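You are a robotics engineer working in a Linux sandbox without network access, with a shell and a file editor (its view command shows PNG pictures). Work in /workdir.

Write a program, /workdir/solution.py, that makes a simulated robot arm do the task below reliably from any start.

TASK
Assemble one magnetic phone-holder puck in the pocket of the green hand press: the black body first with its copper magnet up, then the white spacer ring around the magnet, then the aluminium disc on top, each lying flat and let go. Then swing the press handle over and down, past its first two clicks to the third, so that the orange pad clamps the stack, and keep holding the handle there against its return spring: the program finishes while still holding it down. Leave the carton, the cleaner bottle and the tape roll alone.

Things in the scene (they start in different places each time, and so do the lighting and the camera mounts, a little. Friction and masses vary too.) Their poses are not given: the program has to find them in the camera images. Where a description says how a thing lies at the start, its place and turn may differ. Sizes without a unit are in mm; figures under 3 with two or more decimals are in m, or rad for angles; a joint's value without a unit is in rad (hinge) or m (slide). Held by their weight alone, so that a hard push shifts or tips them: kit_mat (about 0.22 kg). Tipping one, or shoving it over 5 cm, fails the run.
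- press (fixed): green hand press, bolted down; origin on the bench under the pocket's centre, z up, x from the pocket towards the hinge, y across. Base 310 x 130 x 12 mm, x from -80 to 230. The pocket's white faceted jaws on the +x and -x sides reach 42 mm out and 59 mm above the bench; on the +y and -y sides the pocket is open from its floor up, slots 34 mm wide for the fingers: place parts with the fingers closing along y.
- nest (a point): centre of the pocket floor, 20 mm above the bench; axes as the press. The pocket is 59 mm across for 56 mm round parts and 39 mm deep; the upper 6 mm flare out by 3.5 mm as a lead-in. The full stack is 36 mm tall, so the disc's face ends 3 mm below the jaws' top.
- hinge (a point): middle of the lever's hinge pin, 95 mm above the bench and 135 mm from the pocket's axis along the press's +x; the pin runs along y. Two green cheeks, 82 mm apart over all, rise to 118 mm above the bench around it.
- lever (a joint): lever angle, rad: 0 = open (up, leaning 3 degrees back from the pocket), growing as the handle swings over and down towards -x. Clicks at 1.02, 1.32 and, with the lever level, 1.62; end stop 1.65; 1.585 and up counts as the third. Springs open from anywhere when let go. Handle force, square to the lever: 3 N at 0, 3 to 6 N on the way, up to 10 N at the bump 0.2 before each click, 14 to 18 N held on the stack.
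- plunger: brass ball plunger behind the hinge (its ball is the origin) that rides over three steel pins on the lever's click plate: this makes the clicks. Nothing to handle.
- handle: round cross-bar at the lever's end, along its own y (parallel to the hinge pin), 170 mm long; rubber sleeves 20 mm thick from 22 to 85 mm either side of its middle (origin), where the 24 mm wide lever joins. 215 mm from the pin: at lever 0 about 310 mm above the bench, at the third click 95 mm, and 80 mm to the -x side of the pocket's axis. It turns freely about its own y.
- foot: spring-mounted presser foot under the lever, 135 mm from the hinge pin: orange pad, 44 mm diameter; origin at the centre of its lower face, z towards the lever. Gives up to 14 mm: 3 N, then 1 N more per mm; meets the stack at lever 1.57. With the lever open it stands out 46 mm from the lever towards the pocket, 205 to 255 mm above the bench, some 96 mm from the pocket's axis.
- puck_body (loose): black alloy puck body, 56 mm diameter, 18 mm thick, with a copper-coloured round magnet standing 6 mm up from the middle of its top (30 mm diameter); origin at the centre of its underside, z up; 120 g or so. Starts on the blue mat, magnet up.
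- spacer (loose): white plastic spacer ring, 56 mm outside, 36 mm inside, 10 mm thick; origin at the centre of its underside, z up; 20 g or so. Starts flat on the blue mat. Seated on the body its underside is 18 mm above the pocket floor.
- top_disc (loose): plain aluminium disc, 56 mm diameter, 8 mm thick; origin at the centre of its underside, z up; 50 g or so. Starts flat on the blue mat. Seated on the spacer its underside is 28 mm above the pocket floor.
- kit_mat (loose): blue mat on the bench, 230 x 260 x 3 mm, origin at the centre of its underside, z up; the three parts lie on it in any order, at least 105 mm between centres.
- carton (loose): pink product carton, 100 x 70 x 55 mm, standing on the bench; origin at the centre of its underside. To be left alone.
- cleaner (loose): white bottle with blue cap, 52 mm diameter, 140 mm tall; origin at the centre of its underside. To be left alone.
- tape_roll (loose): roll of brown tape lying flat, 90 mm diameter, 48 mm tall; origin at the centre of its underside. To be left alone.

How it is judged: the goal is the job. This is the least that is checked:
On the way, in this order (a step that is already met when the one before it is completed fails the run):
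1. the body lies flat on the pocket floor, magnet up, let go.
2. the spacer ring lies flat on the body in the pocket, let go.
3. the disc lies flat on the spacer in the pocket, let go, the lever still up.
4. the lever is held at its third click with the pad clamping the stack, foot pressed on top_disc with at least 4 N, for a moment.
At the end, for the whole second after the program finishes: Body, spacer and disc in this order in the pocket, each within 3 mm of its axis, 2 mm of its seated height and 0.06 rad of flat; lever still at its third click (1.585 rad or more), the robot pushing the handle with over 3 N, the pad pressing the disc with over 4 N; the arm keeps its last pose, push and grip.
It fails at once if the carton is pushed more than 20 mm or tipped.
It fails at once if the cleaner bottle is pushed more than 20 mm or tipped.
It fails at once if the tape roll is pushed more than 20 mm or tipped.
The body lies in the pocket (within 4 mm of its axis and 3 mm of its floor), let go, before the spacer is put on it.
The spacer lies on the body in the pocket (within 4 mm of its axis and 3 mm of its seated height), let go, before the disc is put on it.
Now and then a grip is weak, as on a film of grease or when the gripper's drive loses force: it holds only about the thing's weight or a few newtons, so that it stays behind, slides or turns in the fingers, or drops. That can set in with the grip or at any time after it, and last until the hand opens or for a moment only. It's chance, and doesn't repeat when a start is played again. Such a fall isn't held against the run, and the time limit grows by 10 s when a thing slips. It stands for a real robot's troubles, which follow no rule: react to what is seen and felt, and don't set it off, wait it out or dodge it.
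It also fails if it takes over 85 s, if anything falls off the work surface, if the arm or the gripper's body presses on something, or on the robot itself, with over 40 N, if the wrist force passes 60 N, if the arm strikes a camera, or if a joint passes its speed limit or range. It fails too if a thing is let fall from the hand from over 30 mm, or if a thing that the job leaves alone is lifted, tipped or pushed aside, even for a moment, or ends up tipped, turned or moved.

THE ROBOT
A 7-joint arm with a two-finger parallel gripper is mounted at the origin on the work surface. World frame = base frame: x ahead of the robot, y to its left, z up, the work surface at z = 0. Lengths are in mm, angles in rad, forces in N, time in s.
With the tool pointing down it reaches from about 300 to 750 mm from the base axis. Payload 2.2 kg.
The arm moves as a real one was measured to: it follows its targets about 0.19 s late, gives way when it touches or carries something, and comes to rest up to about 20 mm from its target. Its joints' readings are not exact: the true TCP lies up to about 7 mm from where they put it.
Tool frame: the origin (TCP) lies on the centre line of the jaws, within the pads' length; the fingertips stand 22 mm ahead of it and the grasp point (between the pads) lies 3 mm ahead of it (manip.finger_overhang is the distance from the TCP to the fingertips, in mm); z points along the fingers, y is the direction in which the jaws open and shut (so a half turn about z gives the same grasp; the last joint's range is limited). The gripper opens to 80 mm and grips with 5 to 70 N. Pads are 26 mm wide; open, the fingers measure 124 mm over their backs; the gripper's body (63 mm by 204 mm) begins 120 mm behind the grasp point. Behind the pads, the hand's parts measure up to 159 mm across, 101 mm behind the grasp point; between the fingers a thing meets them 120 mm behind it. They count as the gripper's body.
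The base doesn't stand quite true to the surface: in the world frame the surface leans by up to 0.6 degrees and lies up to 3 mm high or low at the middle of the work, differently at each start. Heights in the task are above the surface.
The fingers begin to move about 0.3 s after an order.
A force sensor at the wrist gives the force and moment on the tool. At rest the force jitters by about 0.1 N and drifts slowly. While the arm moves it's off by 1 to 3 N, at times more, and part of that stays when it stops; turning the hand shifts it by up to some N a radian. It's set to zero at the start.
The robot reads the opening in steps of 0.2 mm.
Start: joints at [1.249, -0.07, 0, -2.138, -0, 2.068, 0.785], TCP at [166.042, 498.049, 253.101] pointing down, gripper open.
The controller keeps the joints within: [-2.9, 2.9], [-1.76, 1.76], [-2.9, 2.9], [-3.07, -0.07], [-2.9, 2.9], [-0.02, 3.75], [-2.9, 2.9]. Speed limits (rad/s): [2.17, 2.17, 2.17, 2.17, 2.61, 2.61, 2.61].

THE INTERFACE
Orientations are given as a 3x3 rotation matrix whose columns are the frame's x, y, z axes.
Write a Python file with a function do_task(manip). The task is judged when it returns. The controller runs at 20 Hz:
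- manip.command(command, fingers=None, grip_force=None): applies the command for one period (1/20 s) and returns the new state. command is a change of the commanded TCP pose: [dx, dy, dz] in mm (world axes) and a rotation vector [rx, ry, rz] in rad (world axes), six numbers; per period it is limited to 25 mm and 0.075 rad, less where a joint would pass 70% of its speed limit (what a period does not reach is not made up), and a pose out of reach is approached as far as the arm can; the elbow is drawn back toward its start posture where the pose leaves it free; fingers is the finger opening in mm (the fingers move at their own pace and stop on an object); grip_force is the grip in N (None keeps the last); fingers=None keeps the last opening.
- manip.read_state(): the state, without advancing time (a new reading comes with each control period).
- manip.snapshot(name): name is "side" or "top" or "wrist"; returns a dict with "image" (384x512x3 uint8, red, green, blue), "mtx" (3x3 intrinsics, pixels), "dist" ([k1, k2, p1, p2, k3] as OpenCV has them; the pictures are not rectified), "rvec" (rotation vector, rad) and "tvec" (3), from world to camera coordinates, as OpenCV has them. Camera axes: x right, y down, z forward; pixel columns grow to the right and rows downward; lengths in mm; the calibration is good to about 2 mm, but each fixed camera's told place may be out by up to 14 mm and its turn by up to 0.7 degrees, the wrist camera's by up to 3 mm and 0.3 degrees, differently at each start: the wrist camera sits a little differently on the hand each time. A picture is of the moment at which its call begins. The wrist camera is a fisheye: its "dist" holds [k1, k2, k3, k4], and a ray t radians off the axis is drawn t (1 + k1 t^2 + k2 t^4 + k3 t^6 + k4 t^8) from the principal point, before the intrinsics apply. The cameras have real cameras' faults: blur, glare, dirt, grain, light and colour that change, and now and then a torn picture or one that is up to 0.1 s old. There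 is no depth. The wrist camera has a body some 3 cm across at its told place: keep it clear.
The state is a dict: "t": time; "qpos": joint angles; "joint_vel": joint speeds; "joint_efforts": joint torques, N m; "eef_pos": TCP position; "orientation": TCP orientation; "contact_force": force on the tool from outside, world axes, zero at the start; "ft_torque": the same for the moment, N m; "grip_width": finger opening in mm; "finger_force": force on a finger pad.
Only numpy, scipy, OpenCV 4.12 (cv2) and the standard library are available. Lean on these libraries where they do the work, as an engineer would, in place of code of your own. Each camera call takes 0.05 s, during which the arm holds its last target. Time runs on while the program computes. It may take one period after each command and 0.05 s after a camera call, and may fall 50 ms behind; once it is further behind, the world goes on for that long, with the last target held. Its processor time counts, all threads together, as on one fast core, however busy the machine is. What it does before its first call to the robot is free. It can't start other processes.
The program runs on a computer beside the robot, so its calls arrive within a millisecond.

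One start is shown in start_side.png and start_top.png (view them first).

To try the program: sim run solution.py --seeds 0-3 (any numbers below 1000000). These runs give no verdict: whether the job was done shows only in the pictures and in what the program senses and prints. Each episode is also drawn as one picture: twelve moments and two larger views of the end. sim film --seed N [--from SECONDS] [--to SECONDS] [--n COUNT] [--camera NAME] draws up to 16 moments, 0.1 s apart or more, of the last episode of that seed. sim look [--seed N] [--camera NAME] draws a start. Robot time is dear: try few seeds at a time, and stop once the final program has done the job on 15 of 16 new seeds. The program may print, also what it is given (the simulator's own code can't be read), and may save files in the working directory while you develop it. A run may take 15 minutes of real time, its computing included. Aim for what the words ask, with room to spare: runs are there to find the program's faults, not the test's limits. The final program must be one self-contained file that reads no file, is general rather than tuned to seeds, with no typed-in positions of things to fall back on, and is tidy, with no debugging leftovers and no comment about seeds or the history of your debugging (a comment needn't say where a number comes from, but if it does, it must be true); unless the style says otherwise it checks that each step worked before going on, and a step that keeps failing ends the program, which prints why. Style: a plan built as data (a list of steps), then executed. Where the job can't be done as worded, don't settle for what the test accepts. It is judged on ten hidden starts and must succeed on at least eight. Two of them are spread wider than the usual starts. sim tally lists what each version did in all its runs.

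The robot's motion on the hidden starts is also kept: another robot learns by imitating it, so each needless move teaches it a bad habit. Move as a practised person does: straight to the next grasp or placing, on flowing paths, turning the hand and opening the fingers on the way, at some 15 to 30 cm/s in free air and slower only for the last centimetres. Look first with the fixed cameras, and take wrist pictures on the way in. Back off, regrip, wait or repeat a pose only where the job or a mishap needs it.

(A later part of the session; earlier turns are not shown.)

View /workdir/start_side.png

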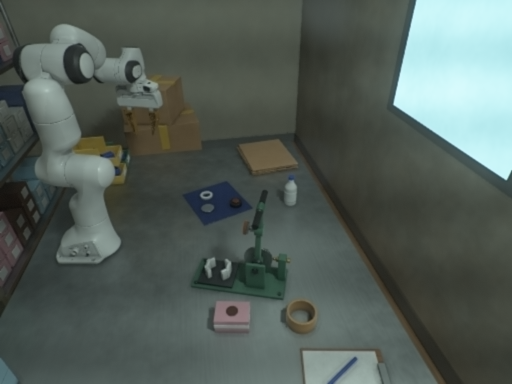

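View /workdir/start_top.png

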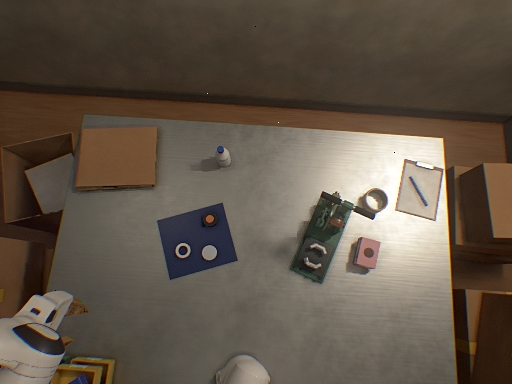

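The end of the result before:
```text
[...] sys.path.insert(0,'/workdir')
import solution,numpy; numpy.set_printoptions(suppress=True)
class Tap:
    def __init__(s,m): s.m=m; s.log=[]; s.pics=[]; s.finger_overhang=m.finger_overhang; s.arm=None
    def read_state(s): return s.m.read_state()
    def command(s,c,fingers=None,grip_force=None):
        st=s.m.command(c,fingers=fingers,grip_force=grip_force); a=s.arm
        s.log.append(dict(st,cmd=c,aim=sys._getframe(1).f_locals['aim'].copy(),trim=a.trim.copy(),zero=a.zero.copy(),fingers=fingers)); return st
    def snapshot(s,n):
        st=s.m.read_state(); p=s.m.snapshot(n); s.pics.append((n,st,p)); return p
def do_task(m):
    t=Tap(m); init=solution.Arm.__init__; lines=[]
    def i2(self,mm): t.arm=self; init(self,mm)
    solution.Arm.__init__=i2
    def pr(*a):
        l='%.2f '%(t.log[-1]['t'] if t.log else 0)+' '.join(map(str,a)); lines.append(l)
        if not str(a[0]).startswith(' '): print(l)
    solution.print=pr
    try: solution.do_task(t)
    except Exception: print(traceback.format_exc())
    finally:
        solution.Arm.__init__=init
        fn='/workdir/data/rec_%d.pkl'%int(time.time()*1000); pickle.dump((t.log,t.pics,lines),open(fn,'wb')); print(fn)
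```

```bash
cd /workdir && ls -t pics | head -5; python3 -c "
import cv2,glob
for f in sorted(glob.glob('pics/part_*')): print(f,cv2.imread(f).shape)"
```

View /workdir/pics/part_3_7.png

```text
part_3_7.png
part_2_6.png
part_1_3.png
part_0_2.png
look_135.png
pics/part_0_2.png (450, 1200, 3)
pics/part_1_3.png (450, 1200, 3)
pics/part_2_6.png (450, 1200, 3)
pics/part_3_7.png (450, 1200, 3)
```

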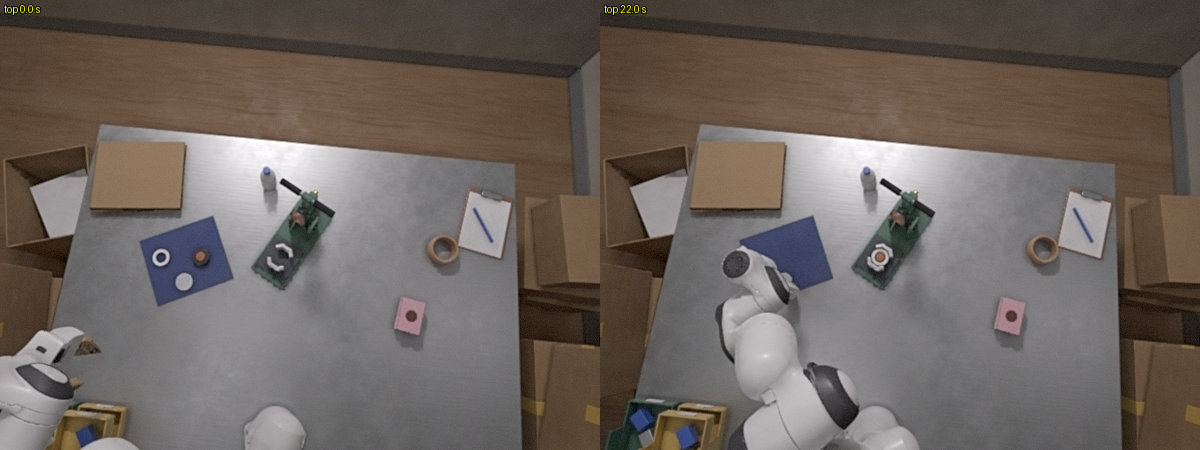

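```bash
cd /workdir && cat > dev/moved.py <<'E'
import subprocess,sys,re,cv2,numpy as np
def frames(seed):
    o=subprocess.run(['sim','film','--seed',str(seed),'--camera','top','--from','0','--to','200','--n','2'],capture_output=True,text=True).stdout
    im=cv2.imread(re.search(r'/workdir\S+png',o).group(0)); return im[:,:600],im[:,600:]
def blue(im):
    l=np.log(im.astype(np.float32)+12); return l[...,0]-(l[...,1]+l[...,2])/2
for s in sys.argv[1:]:
    a,b=frames(s); out=[]
    for im in (a,b):
        t=cv2.resize(blue(im),None,fx=4,fy=4,interpolation=cv2.INTER_CUBIC); th=np.max(cv2.blur(t,(120,120)))*.55
        m=cv2.morphologyEx((t>th).astype(np.uint8),cv2.MORPH_OPEN,np.ones((15,15)))
        c=max(cv2.findContours(m,0,1)[0],key=cv2.contourArea); h=cv2.convexHull(c); M=cv2.moments(h); r=cv2.minAreaRect(h)
        out.append((M['m10']/M['m00'],M['m01']/M['m00'],M['m00'],r[2]))
    k=np.sqrt(230*260/out[0][2]); o=np.array(out)
    print(s,'mat shift mm',((o[1,:2]-o[0,:2])*k).round(1),'area ratio',round(o[1,2]/o[0,2],3),'turn deg',round(o[1,3]-o[0,3],1))
E
python3 dev/moved.py 0 1 2 3 4 5 6 7 8 9 10 11; python3 dev/fing.py 3 6 7
```

View /workdir/dev/o.png

```text
0 mat shift mm [-3.4 -2.2] area ratio 1.012 turn deg 0.2
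1 mat shift mm [-12.2  -7.7] area ratio 0.987 turn deg 1.7
2 mat shift mm [-1.2 -1.8] area ratio 1.0 turn deg -0.3
3 mat shift mm [-1.6 -1.6] area ratio 0.992 turn deg -0.5
4 mat shift mm [-1.9 -2.4] area ratio 0.991 turn deg -0.3
5 mat shift mm [-1.7 -3.9] area ratio 0.999 turn deg 0.6
6 mat shift mm [-0.8 -1.7] area ratio 0.972 turn deg 0.3
7 mat shift mm [-1.5 -2.1] area ratio 0.99 turn deg 1.0
8 mat shift mm [-1.8 -1.8] area ratio 0.992 turn deg -0.1
9 mat shift mm [-1.6 -2.8] area ratio 0.998 turn deg 0.2
10 mat shift mm [-1.4 -0.8] area ratio 0.994 turn deg 0.2
11 mat shift mm [-1.1 -2.5] area ratio 0.995 turn deg 0.1
```

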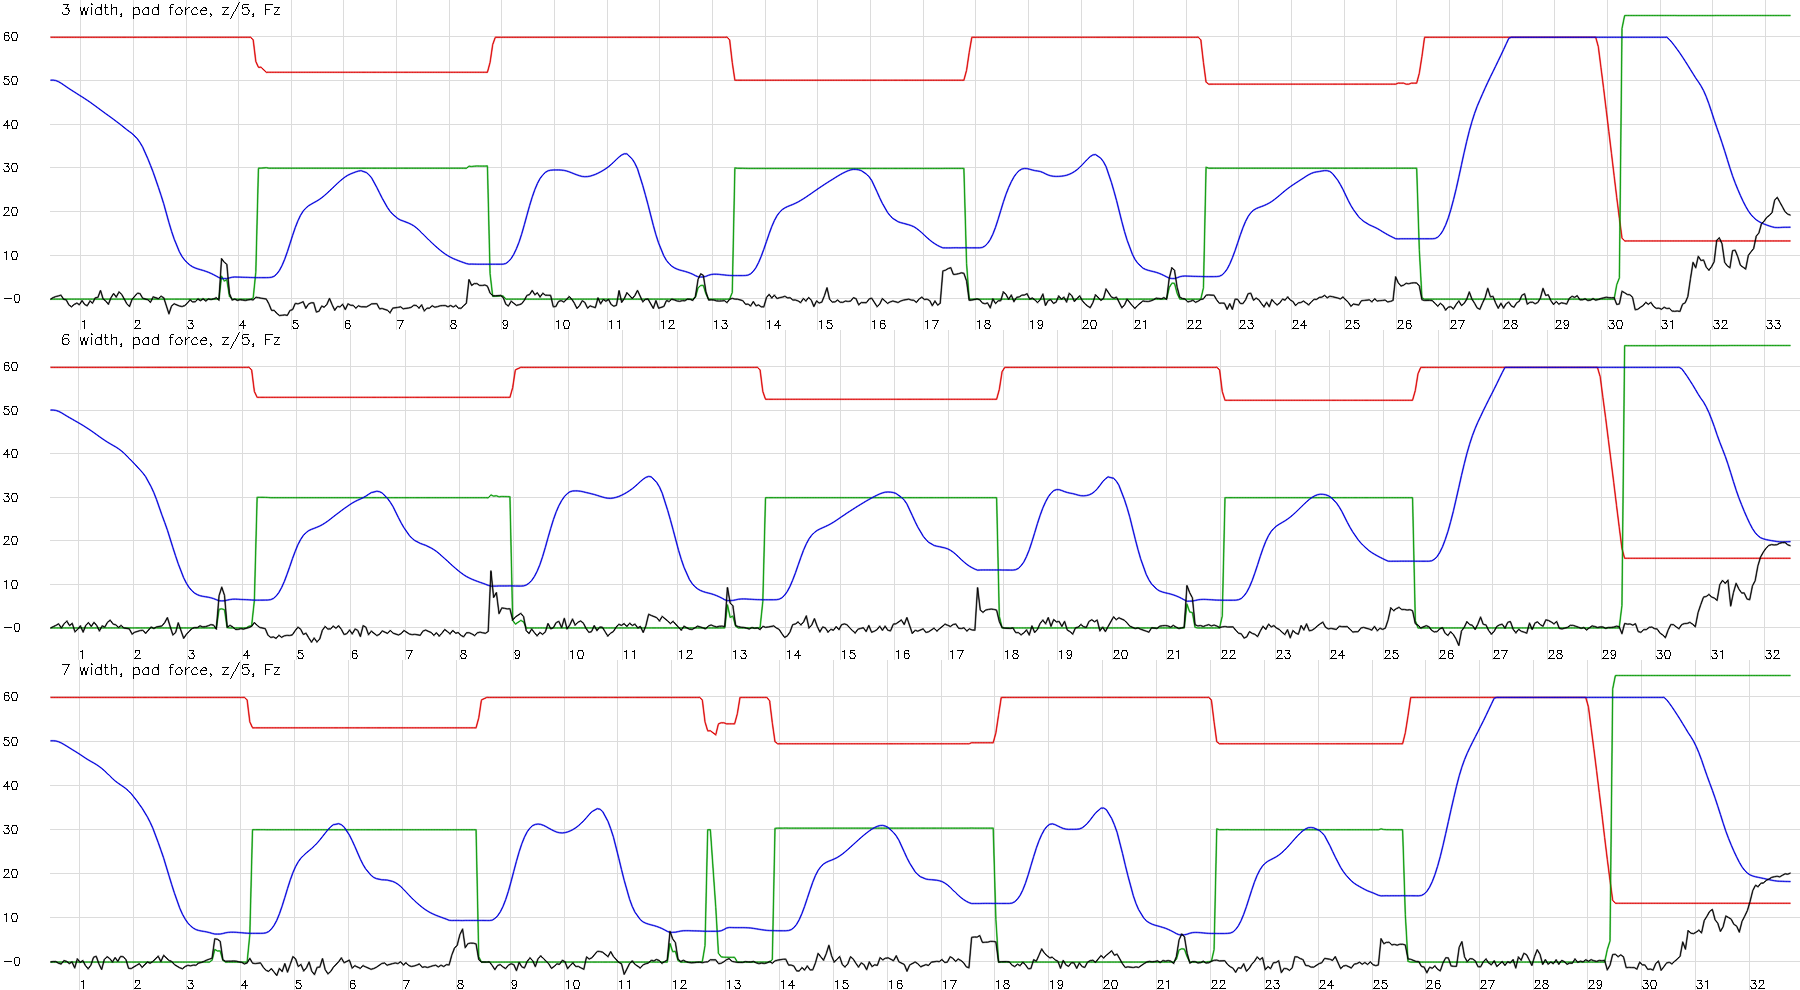

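```bash
cd /workdir && cat > dev/drag.py <<'E'
import pickle,sys,numpy as np
np.set_printoptions(precision=1,suppress=True)
for n in sys.argv[1:]:
    log=pickle.load(open('data/r%s.pkl'%n,'rb'))[0]; g=lambda k:np.array([s[k] for s in log]); t=g('t')
    tips=g('eef_pos')+22*g('orientation')[:,:,2]; c=(g('finger_force')>.3)&(g('grip_width')>70)&(tips[:,2]<15); F=g('contact_force')-g('zero')
    i=np.flatnonzero(c); tot=0
    for grp in np.split(i,np.flatnonzero(np.diff(i)>1)+1):
        d=tips[grp[-1]+1]-tips[grp[0]-1]; tot=tot+d
        print(n,round(t[grp[0]],2),len(grp),'tips move',d,'F',F[grp].mean(0), 'aim-move',(g('aim')[grp[-1]+1]-g('aim')[grp[0]-1])[:3], 'then',tips[grp[-1]+10]-tips[grp[-1]+1])
    print('  total',tot)
E
python3 dev/drag.py 2 3 4 5 6 7
```

```text
2 3.68 3 tips move [ 0.6  0.4 -0.1] F [-1.5 -1.4  7.7] aim-move [-0.9  0.1  8.8] then [-0.5  0.2  0.2]
2 13.68 4 tips move [ 1.3  0.4 -0.4] F [-1.  -0.8  3.8] aim-move [-0.2  0.3  8.5] then [-0.6  1.7  0.4]
2 24.08 5 tips move [ 1.6  0.5 -1.3] F [-1.1 -0.7  5.1] aim-move [ 0.5 -0.   7. ] then [-0.2  0.3  0.1]
  total [ 3.5  1.3 -1.9]
3 3.67 4 tips move [1.4 0.8 0.3] F [-1.7 -1.1  7.8] aim-move [-0.1 -0.   8.3] then [-0.2 -0.5 -0.4]
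3 12.67 5 tips move [ 0.9  0.5 -1.1] F [-1.3 -0.8  4. ] aim-move [-0.9  0.2  8.1] then [-2.4  0.1 -0.4]
3 21.67 4 tips move [1.3 1.4 0.1] F [-0.8 -1.   6.7] aim-move [-0.3  0.1  8.8] then [-0.2  0.2  0.2]
  total [ 3.6  2.7 -0.7]
4 3.16 4 tips move [ 0.6  0.8 -1. ] F [-1.7 -0.8  7.2] aim-move [-1.4  1.1  8.9] then [-1.7  2.4  0.4]
4 12.16 4 tips move [1.5 0.8 0.5] F [-1.4 -1.1  6.5] aim-move [1.5 0.7 8.8] then [ 0.4 -1.  -0. ]
4 20.41 4 tips move [ 1.3  0.4 -0.1] F [-0.9 -1.   5.1] aim-move [ 1.2 -1.   8.3] then [ 0.4 -1.2 -0.3]
  total [ 3.3  2.  -0.7]
5 3.66 5 tips move [ 1.5  1.3 -0.8] F [-2.5 -0.6  5.2] aim-move [0.9 1.  7.6] then [-0.7  1.2 -0. ]
5 12.96 12 tips move [ 3.5  0.6 -2.1] F [ 2.2 -1.9  1.6] aim-move [ 4.2 -1.   7.4] then [-0.7 -0.3 -0.3]
5 13.61 5 tips move [-0.4 -0.3 -0.2] F [ 3.7 -0.6 -4.5] aim-move [0. 0. 0.] then [-4.  -0.5  1.2]
5 21.81 17 tips move [ 3.2 -0.2 -0.8] F [ 2.7 -0.8  0.2] aim-move [ 3.5 -0.1  7.7] then [-4.   0.   1.2]
  total [ 7.8  1.3 -3.9]
6 3.57 3 tips move [ 0.6  0.5 -0.6] F [-1.7 -1.8  9. ] aim-move [-1.6  0.4  9. ] then [-1.2  1.3  0.2]
6 12.92 4 tips move [1.3 0.4 0.5] F [-1.3 -0.4  5.1] aim-move [-0.2  0.2  8.9] then [-1.4  0.6 -0.6]
6 21.37 3 tips move [ 0.8  0.3 -0.8] F [-1.3 -0.7  8.4] aim-move [0.2 0.  8.4] then [-1.4 -1.2  0.4]
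  total [ 2.7  1.2 -0.8]
7 3.46 5 tips move [ 0.2  1.5 -0.3] F [-1.  -0.2  4.1] aim-move [-1.8  0.4  7.5] then [-2.6  0.8 -0.5]
7 11.96 4 tips move [1.5 1.1 0.3] F [-0.8 -0.7  4.8] aim-move [-0.7  0.2  9.2] then [-0.4 -0.4 -0.2]
7 21.36 5 tips move [ 1.3  1.  -1.2] F [-1.2 -0.4  5.2] aim-move [ 0.2 -0.   7.3] then [-0.4 -1.6 -0.3]
  total [ 3.   3.6 -1.2]
```

```bash
cd /workdir && PYTHONPATH=dev python3 - <<'E'
from ed import *
import ed
rep('''            arm.hold(0.3)
            picture = arm.look()
            at_pocket''','''            arm.hold(0.3)
            arm.hold(1.0, lambda: arm.width > OPEN - 5)
            picture = arm.look()
            at_pocket''')
save()
E
sed -i 's/S.top_of_stack=lambda\*a:None/S.top_of_stack=lambda*a:S.PARTS[min(f.n if f.was else f.n-1,2)]/; s/if reach==8:/if reach==12:/' dev/fake.py
cat > dev/wide.py <<'E'
import sys,numpy as np; sys.path[:0]=['/workdir/dev','/workdir']
import fake,solution as S
from multiprocessing import Pool
np.set_printoptions(precision=2,suppress=True,linewidth=200)
def scene(rng):
    while True:
        r,az=rng.uniform(360,600),rng.uniform(-.8,.3); press=np.array([r*np.cos(az),r*np.sin(az),0,rng.uniform(-.8,.1)])
        m=np.array([rng.uniform(350,650),rng.uniform(150,450),3]); a=rng.uniform(0,6.3)
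        sp={p.name:m+72*np.array([np.cos(a+2.09*i),np.sin(a+2.09*i),0]) for i,p in enumerate(S.PARTS)}
        loc=np.array([(v-press[:3])@S.about_z(press[3]) for v in sp.values()])
        if loc[:,1].min()>115 and max(np.hypot(*v[:2]) for v in sp.values())<750: return press,sp,loc
def box(p,lo,hi): return np.linalg.norm(np.maximum(np.maximum(np.array(lo)-p,p-hi),0),axis=-1)
# hand surface points in tool frame (z along the fingers from TCP)
def hand(w):
    P=[]
    for z,x,y in [(22,13,w/2+8),(-18,13,w/2+22),(-60,20,70),(-98,32,80),(-117,32,102),(-150,32,102),(-180,32,102),(-200,45,45),(-250,55,55),(-300,55,55)]:
        P+=[(sx*x,sy*y,z) for sx in(-1,0,1) for sy in np.linspace(-1,1,7) if z<-90 or abs(sy)==1]
    P+=[(76+dx,-17+dy,-163+dz) for dx in(-15,15) for dy in(-15,15) for dz in(-15,15)]
    return np.array(P,float)
def one(k):
    rng=np.random.default_rng(k); press,sp,loc=scene(rng); f,out=fake.episode(press,sp,k)
    q=np.array([s['qpos'] for s in f.log]); mar=np.minimum(q-fake.LO,fake.HI-q).min(0); c=[1e9]*3; 
    for s in f.log:
        if s['n']>=3 and s['grip_width']<17: break
        p=(s['eef_pos']+hand(s['grip_width'])@s['orientation'].T-press[:3])@S.about_z(press[3])
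        c[0]=min(c[0],box(p,[96,-22,205],[150,22,255]).min()); c[1]=min(c[1],box(p,[120,-12,95],[160,12,310]).min())
        if s['n']<3: c[2]=min(c[2],box(p,[136,-85,300],[156,85,320]).min())
    return k,np.hypot(*press[:2]),np.arctan2(press[1],press[0]),press[3],loc[:,0].max(),loc[:,1].min(),mar.min(),mar.argmin()+1,f.clip,c,f.t,[o[1] for o in out if 'Done' not in o[1]][:2]
if __name__=='__main__':
    for r in Pool(4).map(one,range(int(sys.argv[1]),int(sys.argv[2]))):
        print('%d r%.0f az%.2f yaw%.2f | x%.0f y%.0f | margin %.2f j%d clip %.2f'%r[:9],np.array(r[9]).round(),'t%.1f'%r[10],r[11])
E
nproc; time python3 dev/wide.py 0 48
```

```text
4
0 r513 az-0.50 yaw-0.76 | x-441 y330 | margin 0.35 j4 clip 1.08 [23. 26. 77.] t36.4 []
1 r559 az-0.35 yaw-0.31 | x-266 y453 | margin 0.31 j7 clip 1.01 [24. 27. 75.] t35.3 []
2 r423 az-0.47 yaw-0.07 | x30 y449 | margin 0.28 j4 clip 1.23 [22. 25. 74.] t34.9 []
3 r381 az-0.54 yaw-0.08 | x223 y317 | margin 0.23 j4 clip 1.62 [24. 28. 53.] t33.9 []
4 r586 az-0.24 yaw0.08 | x-87 y416 | margin 0.08 j7 clip 1.08 [25. 27. 77.] t34.0 []
5 r522 az-0.73 yaw-0.30 | x-129 y671 | margin -0.03 j6 clip 1.90 [20. 22. 68.] t39.5 []
6 r489 az-0.42 yaw-0.47 | x-208 y515 | margin 0.39 j4 clip 1.07 [22. 25. 76.] t36.2 []
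7 r361 az0.10 yaw-0.08 | x183 y163 | margin 0.02 j4 clip 1.22 [ 9. 27.  0.] t30.4 []
8 r465 az-0.39 yaw-0.70 | x-140 y277 | margin 0.29 j4 clip 1.07 [24. 26. 78.] t31.9 []
9 r569 az-0.48 yaw-0.26 | x-13 y579 | margin 0.17 j7 clip 0.91 [24. 26. 76.] t37.4 []
10 r589 az-0.57 yaw-0.05 | x-91 y549 | margin -0.01 j7 clip 2.13 [17. 16. 69.] t37.8 []
11 r391 az-0.25 yaw-0.26 | x-23 y222 | margin 0.14 j4 clip 1.80 [24. 27. 72.] t30.5 []
12 r521 az-0.67 yaw0.01 | x254 y423 | margin -0.07 j6 clip 1.79 [21. 18. 60.] t35.9 []
13 r507 az-0.80 yaw0.02 | x346 y527 | margin -0.06 j6 clip 1.15 [20. 13. 51.] t39.6 []
14 r559 az-0.40 yaw-0.17 | x59 y531 | margin 0.18 j7 clip 1.13 [24. 27. 76.] t35.8 []
15 r526 az0.10 yaw-0.49 | x-213 y117 | margin 0.45 j4 clip 1.05 [25. 27. 78.] t30.0 []
16 r496 az-0.33 yaw-0.72 | x-289 y295 | margin 0.37 j4 clip 1.12 [24. 26. 79.] t33.3 []
17 r563 az-0.62 yaw-0.30 | x-98 y448 | margin 0.02 j7 clip 1.25 [25. 26. 70.] t35.6 []
18 r456 az-0.01 yaw-0.55 | x-229 y280 | margin 0.25 j4 clip 0.90 [25. 27. 78.] t32.6 []
19 r458 az-0.13 yaw-0.16 | x75 y277 | margin 0.31 j4 clip 1.17 [23. 26. 77.] t31.5 []
20 r427 az-0.29 yaw-0.69 | x-136 y309 | margin 0.18 j4 clip 0.95 [24. 27. 79.] t32.2 []
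21 r547 az-0.13 yaw-0.16 | x-158 y316 | margin 0.42 j7 clip 1.11 [24. 26. 78.] t33.1 []
22 r448 az-0.58 yaw-0.72 | x-166 y443 | margin 0.27 j4 clip 0.98 [23. 27. 78.] t35.0 []
23 r527 az-0.09 yaw-0.68 | x-288 y166 | margin 0.47 j4 clip 1.39 [24. 26. 79.] t32.5 []
24 r439 az-0.35 yaw-0.28 | x23 y430 | margin 0.28 j4 clip 1.15 [25. 28. 75.] t33.8 []
25 r399 az-0.80 yaw-0.61 | x-29 y413 | margin 0.22 j4 clip 1.57 [23. 26. 77.] t33.5 []
26 r478 az-0.54 yaw-0.74 | x-245 y515 | margin 0.34 j4 clip 1.08 [23. 26. 78.] t36.5 []
27 r527 az-0.45 yaw-0.69 | x-383 y451 | margin 0.47 j4 clip 1.17 [23. 26. 77.] t37.0 []
28 r556 az-0.72 yaw0.07 | x113 y506 | margin 0.02 j7 clip 6.42 [14.  1. 51.] t36.3 []
29 r372 az-0.24 yaw-0.33 | x38 y214 | margin 0.07 j4 clip 1.34 [23. 27. 69.] t31.1 []
30 r417 az-0.33 yaw-0.72 | x-169 y421 | margin 0.15 j4 clip 1.00 [24. 27. 79.] t34.6 []
31 r577 az-0.73 yaw-0.19 | x-18 y662 | margin -0.01 j7 clip 2.02 [18. 13. 68.] t39.7 []
32 r398 az-0.17 yaw-0.46 | x-71 y333 | margin 0.11 j4 clip 1.13 [24. 27. 77.] t32.7 []
33 r466 az-0.17 yaw0.02 | x45 y341 | margin 0.21 j7 clip 1.08 [25. 27. 74.] t31.9 []
34 r361 az0.16 yaw-0.58 | x81 y254 | margin -0.01 j4 clip 0.98 [25. 28. 63.] t31.6 []
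35 r441 az-0.30 yaw0.04 | x297 y238 | margin 0.10 j7 clip 0.87 [23. 27.  4.] t32.6 []
36 r403 az-0.36 yaw0.00 | x136 y438 | margin 0.27 j4 clip 1.82 [20. 25. 75.] t34.2 []
37 r529 az-0.07 yaw-0.74 | x-108 y191 | margin 0.47 j4 clip 1.05 [24. 26. 79.] t29.9 []
38 r560 az-0.25 yaw-0.41 | x-128 y218 | margin 0.56 j7 clip 0.97 [25. 27. 78.] t31.2 []
39 r480 az-0.21 yaw-0.68 | x-228 y269 | margin 0.33 j4 clip 1.41 [25. 27. 79.] t32.5 []
40 r535 az-0.04 yaw0.05 | x-86 y349 | margin 0.33 j7 clip 1.14 [25. 27. 77.] t32.6 []
41 r483 az-0.14 yaw-0.50 | x-88 y366 | margin 0.33 j4 clip 0.86 [23. 26. 79.] t32.8 []
42 r546 az-0.32 yaw-0.03 | x103 y292 | margin 0.14 j7 clip 0.94 [24. 27. 77.] t32.0 []
43 r517 az-0.75 yaw-0.78 | x-247 y574 | margin 0.37 j7 clip 1.28 [25. 28. 78.] t37.6 []
44 r389 az-0.52 yaw-0.43 | x174 y442 | margin 0.16 j4 clip 1.77 [23. 27. 76.] t35.1 []
45 r498 az-0.22 yaw-0.11 | x110 y352 | margin 0.32 j7 clip 0.91 [25. 27. 76.] t33.0 []
46 r551 az-0.74 yaw-0.14 | x146 y491 | margin -0.07 j6 clip 1.31 [19. 16. 65.] t35.4 []
47 r538 az0.03 yaw-0.38 | x-235 y265 | margin 0.49 j4 clip 0.95 [24. 26. 78.] t32.2 []

real	0m28.402s
user	1m49.224s
sys	0m0.283s
```

```bash
cd /workdir && cat > dev/w2.py <<'E'
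import sys,pickle,numpy as np; sys.path[:0]=['/workdir/dev','/workdir']
import fake,wide,solution as S
from plot import plot
np.set_printoptions(precision=2,suppress=True,linewidth=200)
for n in range(12):
    log=pickle.load(open('data/r%s.pkl'%n,'rb'))[0]; q=np.array([s['qpos'] for s in log]); i=q[:,6].argmin(); s=log[i]
    print(n,np.minimum(q-fake.LO,fake.HI-q).min(0),'q at min q7',q[i],'turn %.2f r %.0f'%(s['aim'][3]-np.arctan2(s['aim'][1],s['aim'][0]),np.hypot(*s['aim'][:2])),'last',q[-1])
pan=[]
for k in map(int,sys.argv[1:]):
    rng=np.random.default_rng(k); press,sp,loc=wide.scene(rng); f,out=fake.episode(press,sp,k); g=lambda k:np.array([s[k] for s in f.log])
    pan.append((str(k)+' q',g('t'),g('qpos')))
plot(pan,W=1700,H=330)
E
python3 dev/w2.py 5 10 46 34
```

View /workdir/dev/o.png

```text
0 [1.65 1.01 2.57 0.17 2.74 0.99 0.93] q at min q7 [ 0.04  0.06 -0.19 -2.61  0.03  2.68 -1.97] turn 2.73 r 436 last [-0.25 -0.33  0.08 -2.9   0.06  2.58 -0.44]
1 [1.65 1.03 2.51 0.5  2.59 0.95 0.45] q at min q7 [-0.    0.27 -0.17 -2.3   0.08  2.58 -2.45] turn 3.17 r 527 last [-0.32 -0.02  0.03 -2.57  0.01  2.56 -0.94]
2 [1.65 1.05 2.52 0.41 2.64 0.94 0.51] q at min q7 [-0.32  0.23 -0.18 -2.37  0.09  2.59 -2.39] turn 3.10 r 509 last [-0.63 -0.09  0.05 -2.66  0.01  2.6  -0.84]
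3 [1.65 1.08 2.42 0.18 2.66 0.96 0.56] q at min q7 [ 0.03  0.09 -0.27 -2.61  0.06  2.7  -2.34] turn 3.08 r 437 last [-0.43 -0.28  0.1  -2.89  0.02  2.64 -0.82]
4 [1.65 1.18 2.45 0.3  2.72 0.98 0.78] q at min q7 [-0.    0.15 -0.24 -2.47  0.08  2.62 -2.12] turn 2.85 r 477 last [-0.38 -0.21  0.08 -2.77 -0.02  2.57 -0.52]
5 [1.65 1.21 2.49 0.4  2.64 0.94 0.57] q at min q7 [-0.18  0.23 -0.17 -2.39  0.09  2.61 -2.33] turn 3.05 r 504 last [-0.51 -0.11  0.06 -2.67  0.02  2.58 -0.8 ]
6 [1.65 1.2  2.42 0.34 2.62 0.98 0.47] q at min q7 [-0.19  0.16 -0.22 -2.47  0.09  2.63 -2.43] turn 3.16 r 481 last [-0.59 -0.18  0.06 -2.73 -0.01  2.58 -0.88]
7 [1.65 1.14 2.63 0.44 2.46 1.09 1.05] q at min q7 [ 0.21  0.28 -0.12 -2.29  0.07  2.57 -1.85] turn 2.59 r 532 last [ 0.04 -0.07  0.05 -2.63  0.    2.59 -0.23]
8 [1.65 1.23 2.58 0.42 2.65 0.9  0.79] q at min q7 [ 0.18  0.25 -0.12 -2.33  0.06  2.58 -2.11] turn 2.85 r 521 last [-0.   -0.1   0.   -2.65 -0.03  2.58 -0.53]
9 [1.65 1.17 2.59 0.27 2.63 0.86 0.57] q at min q7 [-0.04  0.13 -0.13 -2.52  0.04  2.65 -2.33] turn 3.09 r 465 last [-0.29 -0.23  0.01 -2.8   0.    2.6  -0.84]
10 [1.65 1.14 2.57 0.63 2.75 1.16 0.39] q at min q7 [-0.41  0.13 -0.24 -2.05  0.03  2.18 -2.51] turn 3.26 r 571 last [-0.44  0.29 -0.02 -2.19  0.01  2.48 -2.3 ]
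11 [1.65 1.35 2.5  0.41 2.66 0.87 0.65] q at min q7 [-0.05  0.14 -0.37 -2.33  0.07  2.45 -2.25] turn 2.99 r 514 last [-0.51 -0.07  0.01 -2.66 -0.    2.62 -0.72]
```

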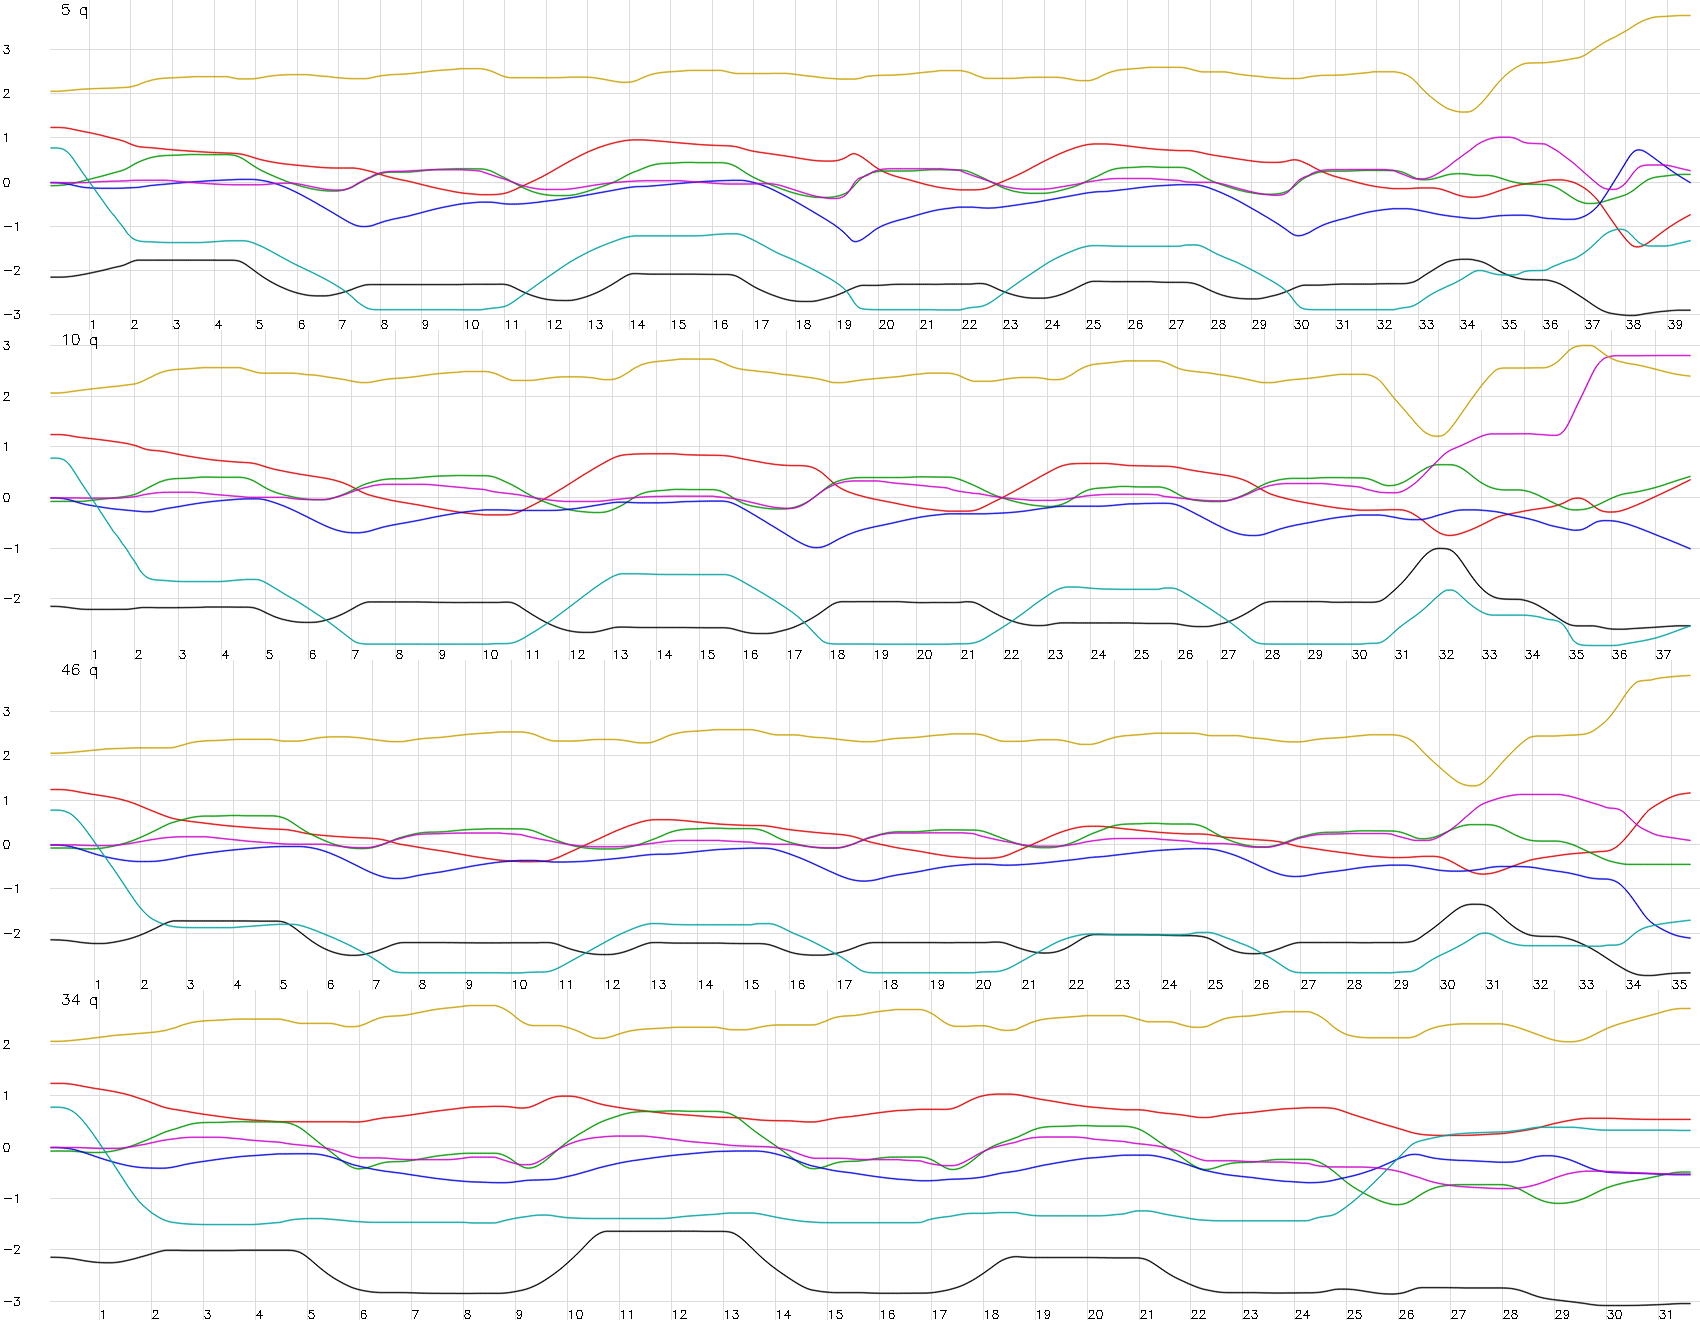

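```bash
cd /workdir && cat dev/many.py; ls dev; ls pics | sed 's/_[0-9]*.*//' | sort | uniq -c
```

```text
import pickle,numpy as np,cv2,sys
sys.path.insert(0,'.')
import solution as S
np.set_printoptions(precision=2,suppress=True,linewidth=160); cv2.setNumThreads(1)
shot=pickle.load(open('data/s3.pkl','rb'))['top']; rows=[]; B=[]; ims=[]
for l in open('dev/looks.txt'):
    s,f=l.split(); im=cv2.imread(f); out=[]; S.print=lambda*a:out.append(a); P=S.Picture(dict(shot,image=im[...,::-1].copy()))
    try: sp,pr,bo=S.survey_bench(P)
    except S.Mishap as e: print(s,e,out); continue
    d=out[0][1]; dm=abs(d[:3].max()-d[3:].max()); out=out[3:]+out[2:3]
    q=np.array([S.about_z(-pr[3])@(v-pr[:3]) for v in sp.values()]); az=np.arctan2(pr[1],pr[0])
    rows.append([o[3] for o in out[:3]]+list(out[3][3:5])+[dm,np.hypot(*pr[:2]),az,pr[3],pr[3]+np.pi-az,q[:,0].max(),q[:,1].min(),max(np.hypot(*v[:2]) for v in sp.values()),min(S.apart(v,bo) for v in sp.values())])
    for v,c in zip(list(sp.values())+[S.level(bo,140)],((0,0,255),(0,255,0),(0,0,0),(0,255,255))): cv2.circle(im,tuple(int(u) for u in P.project(v+[0,0,8])),3,c,-1)
    cv2.polylines(im,[np.int32(P.project(pr[:3]+np.array([[0,0,59],[230,0,12.]])@S.about_z(pr[3]).T))],False,(255,0,255),2)
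    B.append(bo); ims.append(im[110:310,120:380])
R=np.array(rows); print('body spacer disc jaws outline dirmargin | r az yaw turn maxx miny rpart bottle'); print(len(R)); print(R.min(0)); print(np.median(R,0)); print(R.max(0))
o=np.argsort(((R[:,:6]-np.median(R[:,:6],0))/R[:,:6].std(0)).min(1))[:21]; o=list(o)+list(np.argsort(R[:,-1])[:7])
cv2.imwrite('dev/o.png',np.vstack([np.hstack([ims[k] for k in o[i:i+7]]) for i in range(0,28,7)]))

B=np.array(B); print('bottle off',[(i,B[i]) for i in np.where(S.apart(B.T,np.median(B,0))>130)[0]])a1.py
a2.py
a3.py
a4.py
a5.py
a6.py
a7.py
appr.py
armfit.npy
armfit2.npy
cal.py
drag.py
ed.py
exp1.py
fake.py
fault.json
fing.py
fit.py
go.sh
inj.py
kin.py
looks.txt
many.py
model.py
moved.py
o.png
o2.png
o3.png
ortho.py
plot.py
rec.py
show.py
snap.py
solution_debug.py
top.py
tops.png
tops.py
tune.py
vis.py
vtest.py
w2.py
wide.py
     20 film
    135 look
     16 part
```

```bash
cd /workdir && cat > dev/many.py <<'E'
import pickle,numpy as np,cv2,sys
sys.path[:0]=['.','dev']
import solution as S
np.set_printoptions(precision=2,suppress=True,linewidth=160); cv2.setNumThreads(1)
shot=pickle.load(open('data/s3.pkl','rb'))['top']; out=[]
for l in open('dev/looks.txt'):
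    s,f=l.split(); P=S.Picture(dict(shot,image=cv2.imread(f)[...,::-1].copy()))
    try: out.append((int(s),*S.survey_bench(P)))
    except S.Mishap as e: print(s,e)
pickle.dump(out,open('dev/scenes.pkl','wb')); print(len(out))
im=np.full((900,1800,3),255,np.uint8)
for s,sp,pr,bo in out:
    f=lambda p:(int(450-p[1]*.8),int(850-p[0]*.8)); g=lambda p:f(((p-pr[:3])@S.about_z(pr[3]))+[500,-1400,0])
    cv2.line(im,f(pr),f(pr[:3]+S.about_z(pr[3])@[146,0,0]),(0,150,0)); cv2.circle(im,f(pr),3,(0,150,0),-1); cv2.circle(im,f(bo),3,(255,0,0),-1);cv2.circle(im,g(bo),3,(255,0,0),-1)
    for v in sp.values(): cv2.circle(im,f(v),2,(0,0,255),-1); cv2.circle(im,g(v),2,(0,0,255),-1)
cv2.line(im,f([646,-1485]),f([646,-1315]),(0,0,0),8); cv2.rectangle(im,f([420,-1465]),f([730,-1335]),(0,150,0)); cv2.circle(im,f([0,0]),8,(0,0,0),-1)
cv2.imwrite('dev/o.png',im)
for name,k in dict(r=lambda o:np.hypot(*o[2][:2]),turn=lambda o:-(o[2][3]+np.pi-np.arctan2(o[2][1],o[2][0])),handle=lambda o:min(S.apart((v-o[2][:3])@S.about_z(o[2][3]),(146,85)) for v in o[1].values()),bottle=lambda o:min(S.apart(v,o[3]) for v in o[1].values()),far=lambda o:-max(np.hypot(*v[:2]) for v in o[1].values())).items():
    print(name,[(o[0],round(float(k(o)),2)) for o in sorted(out,key=k)[:6]])
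E
python3 dev/many.py
```

View /workdir/dev/o.png

```text
120
r [(124, 399.1), (202, 402.45), (149, 404.85), (147, 405.5), (206, 405.94), (177, 406.83)]
turn [(135, -3.58), (215, -3.49), (196, -3.45), (176, -3.45), (103, -3.44), (134, -3.36)]
handle [(111, 121.11), (216, 137.91), (129, 138.06), (211, 141.88), (177, 146.45), (207, 155.76)]
bottle [(175, 117.41), (154, 118.32), (128, 118.53), (112, 131.51), (140, 135.46), (160, 137.42)]
far [(178, -711.58), (218, -707.01), (185, -703.32), (160, -701.08), (216, -698.27), (211, -696.94)]
```

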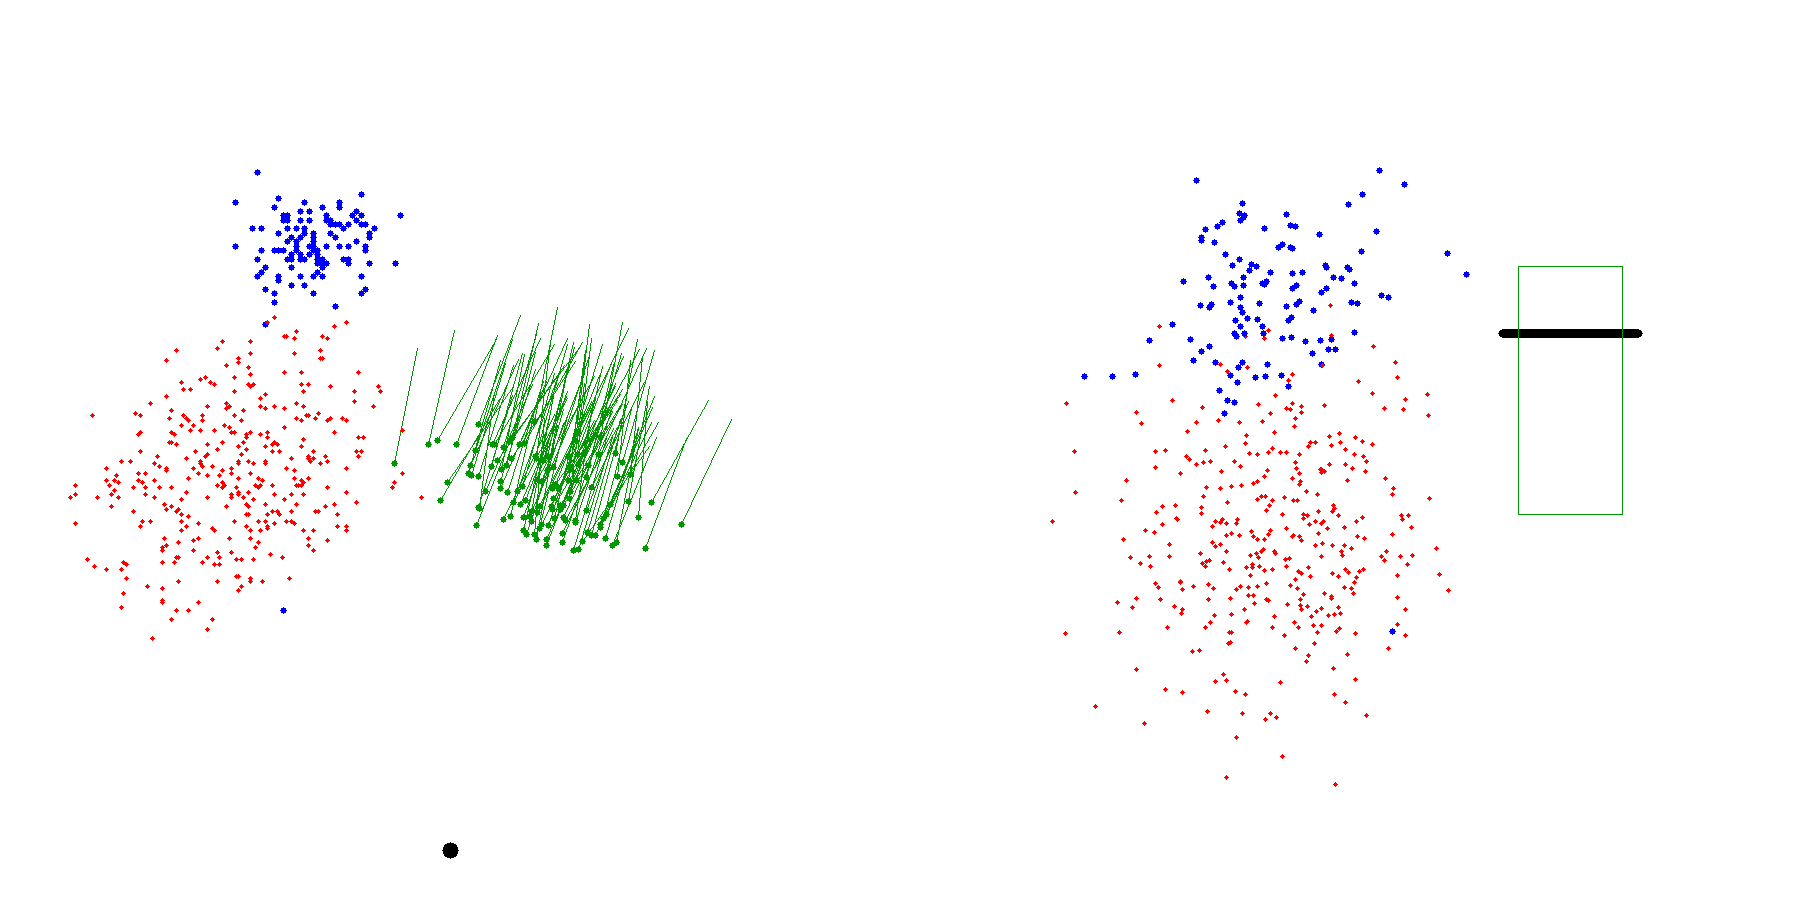

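```bash
cd /workdir && PYTHONPATH=dev python3 - <<'E'
from ed import *
rep('MAX_WRIST_TURN = 3.62 ','MAX_WRIST_TURN = 3.55 ')
rep('''        self.trim = np.zeros(6)
''','')
between('''    def step(self, aim):''','''        self.aim, self.commanded_at = np.array''','''    def error(self):
        """How far the hand is from where the aims of a moment ago should have brought it."""
        past = np.array(self.past)
        moments = self.time - LAG + LAG_SPREAD * np.linspace(-1, 1, 4)
        due = np.array([np.interp(moments, past[:, 0], column).mean() for column in past.T[1:]])
        twist = hand_axes(due) * Rotation.from_matrix(self.axes).inv()
        return np.r_[due[:3] - self.position, twist.as_rotvec()]

    def step(self, aim):
        """Command one period's move to aim."""
        dt = self.elapsed()
        self.state = self.manip.read_state()
        error = self.error() * self.trimming
        offset = self.lead(aim, dt) + np.r_[ERROR_GAIN * error[:3], 0, 0, 0]
        move = aim[:3] + offset[:3] - self.sent[0]
        turn = (Rotation.from_rotvec(offset[3:]) * hand_axes(aim) * self.sent[1].inv()).as_rotvec()
        share = 1 / max(1.0, np.linalg.norm(move) / MAX_MOVE, np.linalg.norm(turn) / MAX_TURN)
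        self.sent = self.sent[0] + share * move, Rotation.from_rotvec(share * turn) * self.sent[1]
        command = share * np.r_[move, turn]
        if np.linalg.norm(self.force) < TOUCH_FORCE + 1:  # trim in free air only, and less at speed
            command += dt * error * np.repeat([MOVE_TRIM / (1 + (self.speed / 80) ** 2), TURN_TRIM], 3)
        self.state = self.manip.command(command, fingers=self.fingers, grip_force=self.grip)
''')
rep('''LAG, SERVO_LAG = 0.225, 0.1  # how late the hand follows its aim, and the servo's share of that
''','''MAX_MOVE, MAX_TURN = 24.0, 0.065  # per period
LAG, LAG_SPREAD = 0.225, 0.05  # how late the hand follows its aim, give or take
SERVO_LAG = 0.1  # the share of that lag which is left to the servo's drag
ERROR_GAIN = 0.25  # share of the position error that is added to the command at once
MOVE_TRIM, TURN_TRIM = 2.0, 1.5  # rates at which lasting errors are trimmed out, 1/s
''')
rep('''FRICTION = np.array([1.5, 2.5, 1.1, 1.8, 1.6, 1.5, 1.0])
''','''FRICTION = np.array([1.5, 2.5, 1.1, 1.8, 1.6, 1.5, 1.0])
FRICTION_ONSET = 0.0025  # joint travel over which friction builds up
COMPENSATION = 0.8  # share of friction and drag that is made up for in advance
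''')
rep('''        self.sliding += (np.sign(joint_change) - self.sliding) * (1 - np.exp(-np.abs(joint_change) / 0.0025))
''','''        onset = 1 - np.exp(-np.abs(joint_change) / FRICTION_ONSET)
        self.sliding += onset * (np.sign(joint_change) - self.sliding)
''')
rep('''        lead = jacobian @ np.linalg.solve(springs.T * STIFFNESS @ springs, 0.8 * FRICTION * self.sliding + 0.8 * drag)
        return lead * [1000, 1000, 1000, 1, 1, 1]''','''        lead = jacobian @ np.linalg.solve(springs.T * STIFFNESS @ springs, FRICTION * self.sliding + drag)
        return COMPENSATION * lead * [1000, 1000, 1000, 1, 1, 1]''')
rep('''        pose = np.r_[self.at_press(*grasp), self.press[3] + np.pi / 2, -HANDLE_TILT * smoothstep(rise / 1.3)]
''','''        lowered = self.at_press(HINGE[0] - LEVER_LENGTH, HANDLE_Y, 0)
        last_tilt = np.interp(np.hypot(*lowered[:2]), [280, 350], [LOWERED_TILT, 0.0])
        tilt = last_tilt + (RAISED_TILT - last_tilt) * smoothstep(rise / 1.3)
        pose = np.r_[self.at_press(*grasp), self.press[3] + np.pi / 2, tilt]
''')
rep('''HANDLE_TILT = 0.6  # leaning the hand keeps the raised handle within reach
''','''# Leaning the hand keeps the handle within reach: raised it is far off, lowered it may be close in.
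RAISED_TILT, LOWERED_TILT = -0.6, 0.25
''')
save()
E
sed -i 's/,trim=a.trim.copy()//' dev/rec.py dev/inj.py; sed -i "s/('trim',g('trim')\[:,:3\]),//" dev/show.py
PYTHONPATH=dev python3 - <<'E'
s=open('dev/wide.py').read()
i=s.index('def scene'); j=s.index('def box')
s=s[:i]+'''import pickle
SC=pickle.load(open('/workdir/dev/scenes.pkl','rb')); K=float(sys.argv[3]) if len(sys.argv)>3 and sys.argv[0].endswith('wide.py') else 1.3
MP=np.mean([o[2] for o in SC],0); MM=np.mean([list(o[1].values()) for o in SC],(0,1)); MB=np.median([o[3] for o in SC],0)
def scene(k):
    s,sp,pr,bo=SC[k]; m=np.mean(list(sp.values()),0); pr=MP+K*(pr-MP); pr[2]=0; sp={n:v+(K-1)*(m-MM) for n,v in sp.items()}; bo=bo+(K-1)*(m-MM)
    return s,pr,sp,np.array([(v-pr[:3])@S.about_z(pr[3]) for v in sp.values()]),bo
'''+s[j:]
s=s.replace('rng=np.random.default_rng(k); press,sp,loc=scene(rng); f,out=fake.episode(press,sp,k)','k,press,sp,loc,bo=scene(k); fake.BOTTLE=bo; f,out=fake.episode(press,sp,k)').replace('c=[1e9]*3','c=[1e9]*4')
s=s.replace("        c[0]=min","        w=s['eef_pos']+hand(s['grip_width'])@s['orientation'].T; c[3]=min(c[3],np.hypot(np.maximum(S.apart(w.T,bo)-26,0),np.maximum(w[:,2]-140,0)).min())\n        c[0]=min")
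s=s.replace("        print('%d","        if r[6]<.12 or min(r[9][:2])<19 or r[9][2]<55 or r[9][3]<40 or r[11] or r[10]>39: print('%d")
open('dev/wide.py','w').write(s)
s=open('dev/fake.py').read().replace("j.bottle=np.array([900,900,0.])","j.bottle=BOTTLE+err").replace("class Fake:","BOTTLE=np.array([900,900,0.])\nclass Fake:")
open('dev/fake.py','w').write(s)
E
python3 dev/wide.py 0 120 1.3
```

```text
103 r502 az-0.53 yaw-0.13 | x30 y575 | margin 0.03 j7 clip 0.99 [ 25.  27.  75. 234.] t36.4 []
111 r427 az-0.23 yaw-0.15 | x173 y134 | margin 0.25 j4 clip 1.20 [13. 28.  0. 96.] t30.3 []
120 r560 az-0.43 yaw-0.14 | x-8 y407 | margin 0.08 j7 clip 1.08 [ 25.  27.  75. 136.] t34.1 []
123 r521 az-0.71 yaw-0.47 | x-100 y441 | margin 0.09 j7 clip 1.16 [ 24.  26.  76. 119.] t34.8 []
128 r522 az-0.34 yaw-0.40 | x86 y254 | margin 0.47 j4 clip 0.89 [24. 27. 78. 25.] t30.9 []
129 r394 az-0.21 yaw-0.19 | x252 y187 | margin 0.21 j4 clip 1.03 [  5.  26.   0. 104.] t32.3 []
135 r488 az-0.59 yaw0.00 | x227 y535 | margin 0.03 j7 clip 0.85 [ 25.  27.  64. 126.] t36.2 []
138 r464 az-0.35 yaw-0.06 | x73 y323 | margin 0.10 j7 clip 1.11 [ 24.  27.  76. 137.] t32.8 []
140 r450 az-0.13 yaw-0.31 | x-143 y369 | margin 0.26 j4 clip 1.05 [23. 26. 78.  6.] t32.9 []
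147 r388 az-0.23 yaw-0.31 | x90 y208 | margin 0.19 j4 clip 1.13 [ 24.  27.  33. 144.] t31.1 []
176 r528 az-0.46 yaw-0.05 | x30 y508 | margin 0.03 j7 clip 1.05 [ 24.  27.  75. 195.] t35.4 []
177 r393 az-0.02 yaw-0.38 | x203 y177 | margin 0.18 j4 clip 0.96 [ 12.  29.   0. 104.] t31.1 []
184 r413 az-0.15 yaw-0.18 | x131 y219 | margin 0.22 j4 clip 1.00 [ 24.  27.  20. 131.] t30.7 []
188 r457 az-0.48 yaw-0.23 | x9 y241 | margin 0.11 j7 clip 1.36 [ 24.  27.  72. 227.] t30.7 []
206 r389 az-0.31 yaw-0.44 | x141 y259 | margin 0.19 j4 clip 1.11 [24. 27. 41. 61.] t32.2 []
207 r467 az-0.10 yaw-0.30 | x85 y172 | margin 0.30 j4 clip 1.00 [ 20.  26.  27. 133.] t30.2 []
211 r515 az-0.01 yaw-0.31 | x132 y184 | margin 0.43 j4 clip 0.87 [15. 25.  0. 77.] t29.9 []
215 r542 az-0.50 yaw-0.03 | x18 y362 | margin 0.02 j7 clip 1.29 [ 25.  28.  68. 144.] t33.2 []
216 r472 az-0.02 yaw-0.29 | x151 y139 | margin 0.31 j4 clip 0.93 [16. 26. 11. 82.] t29.8 []
```

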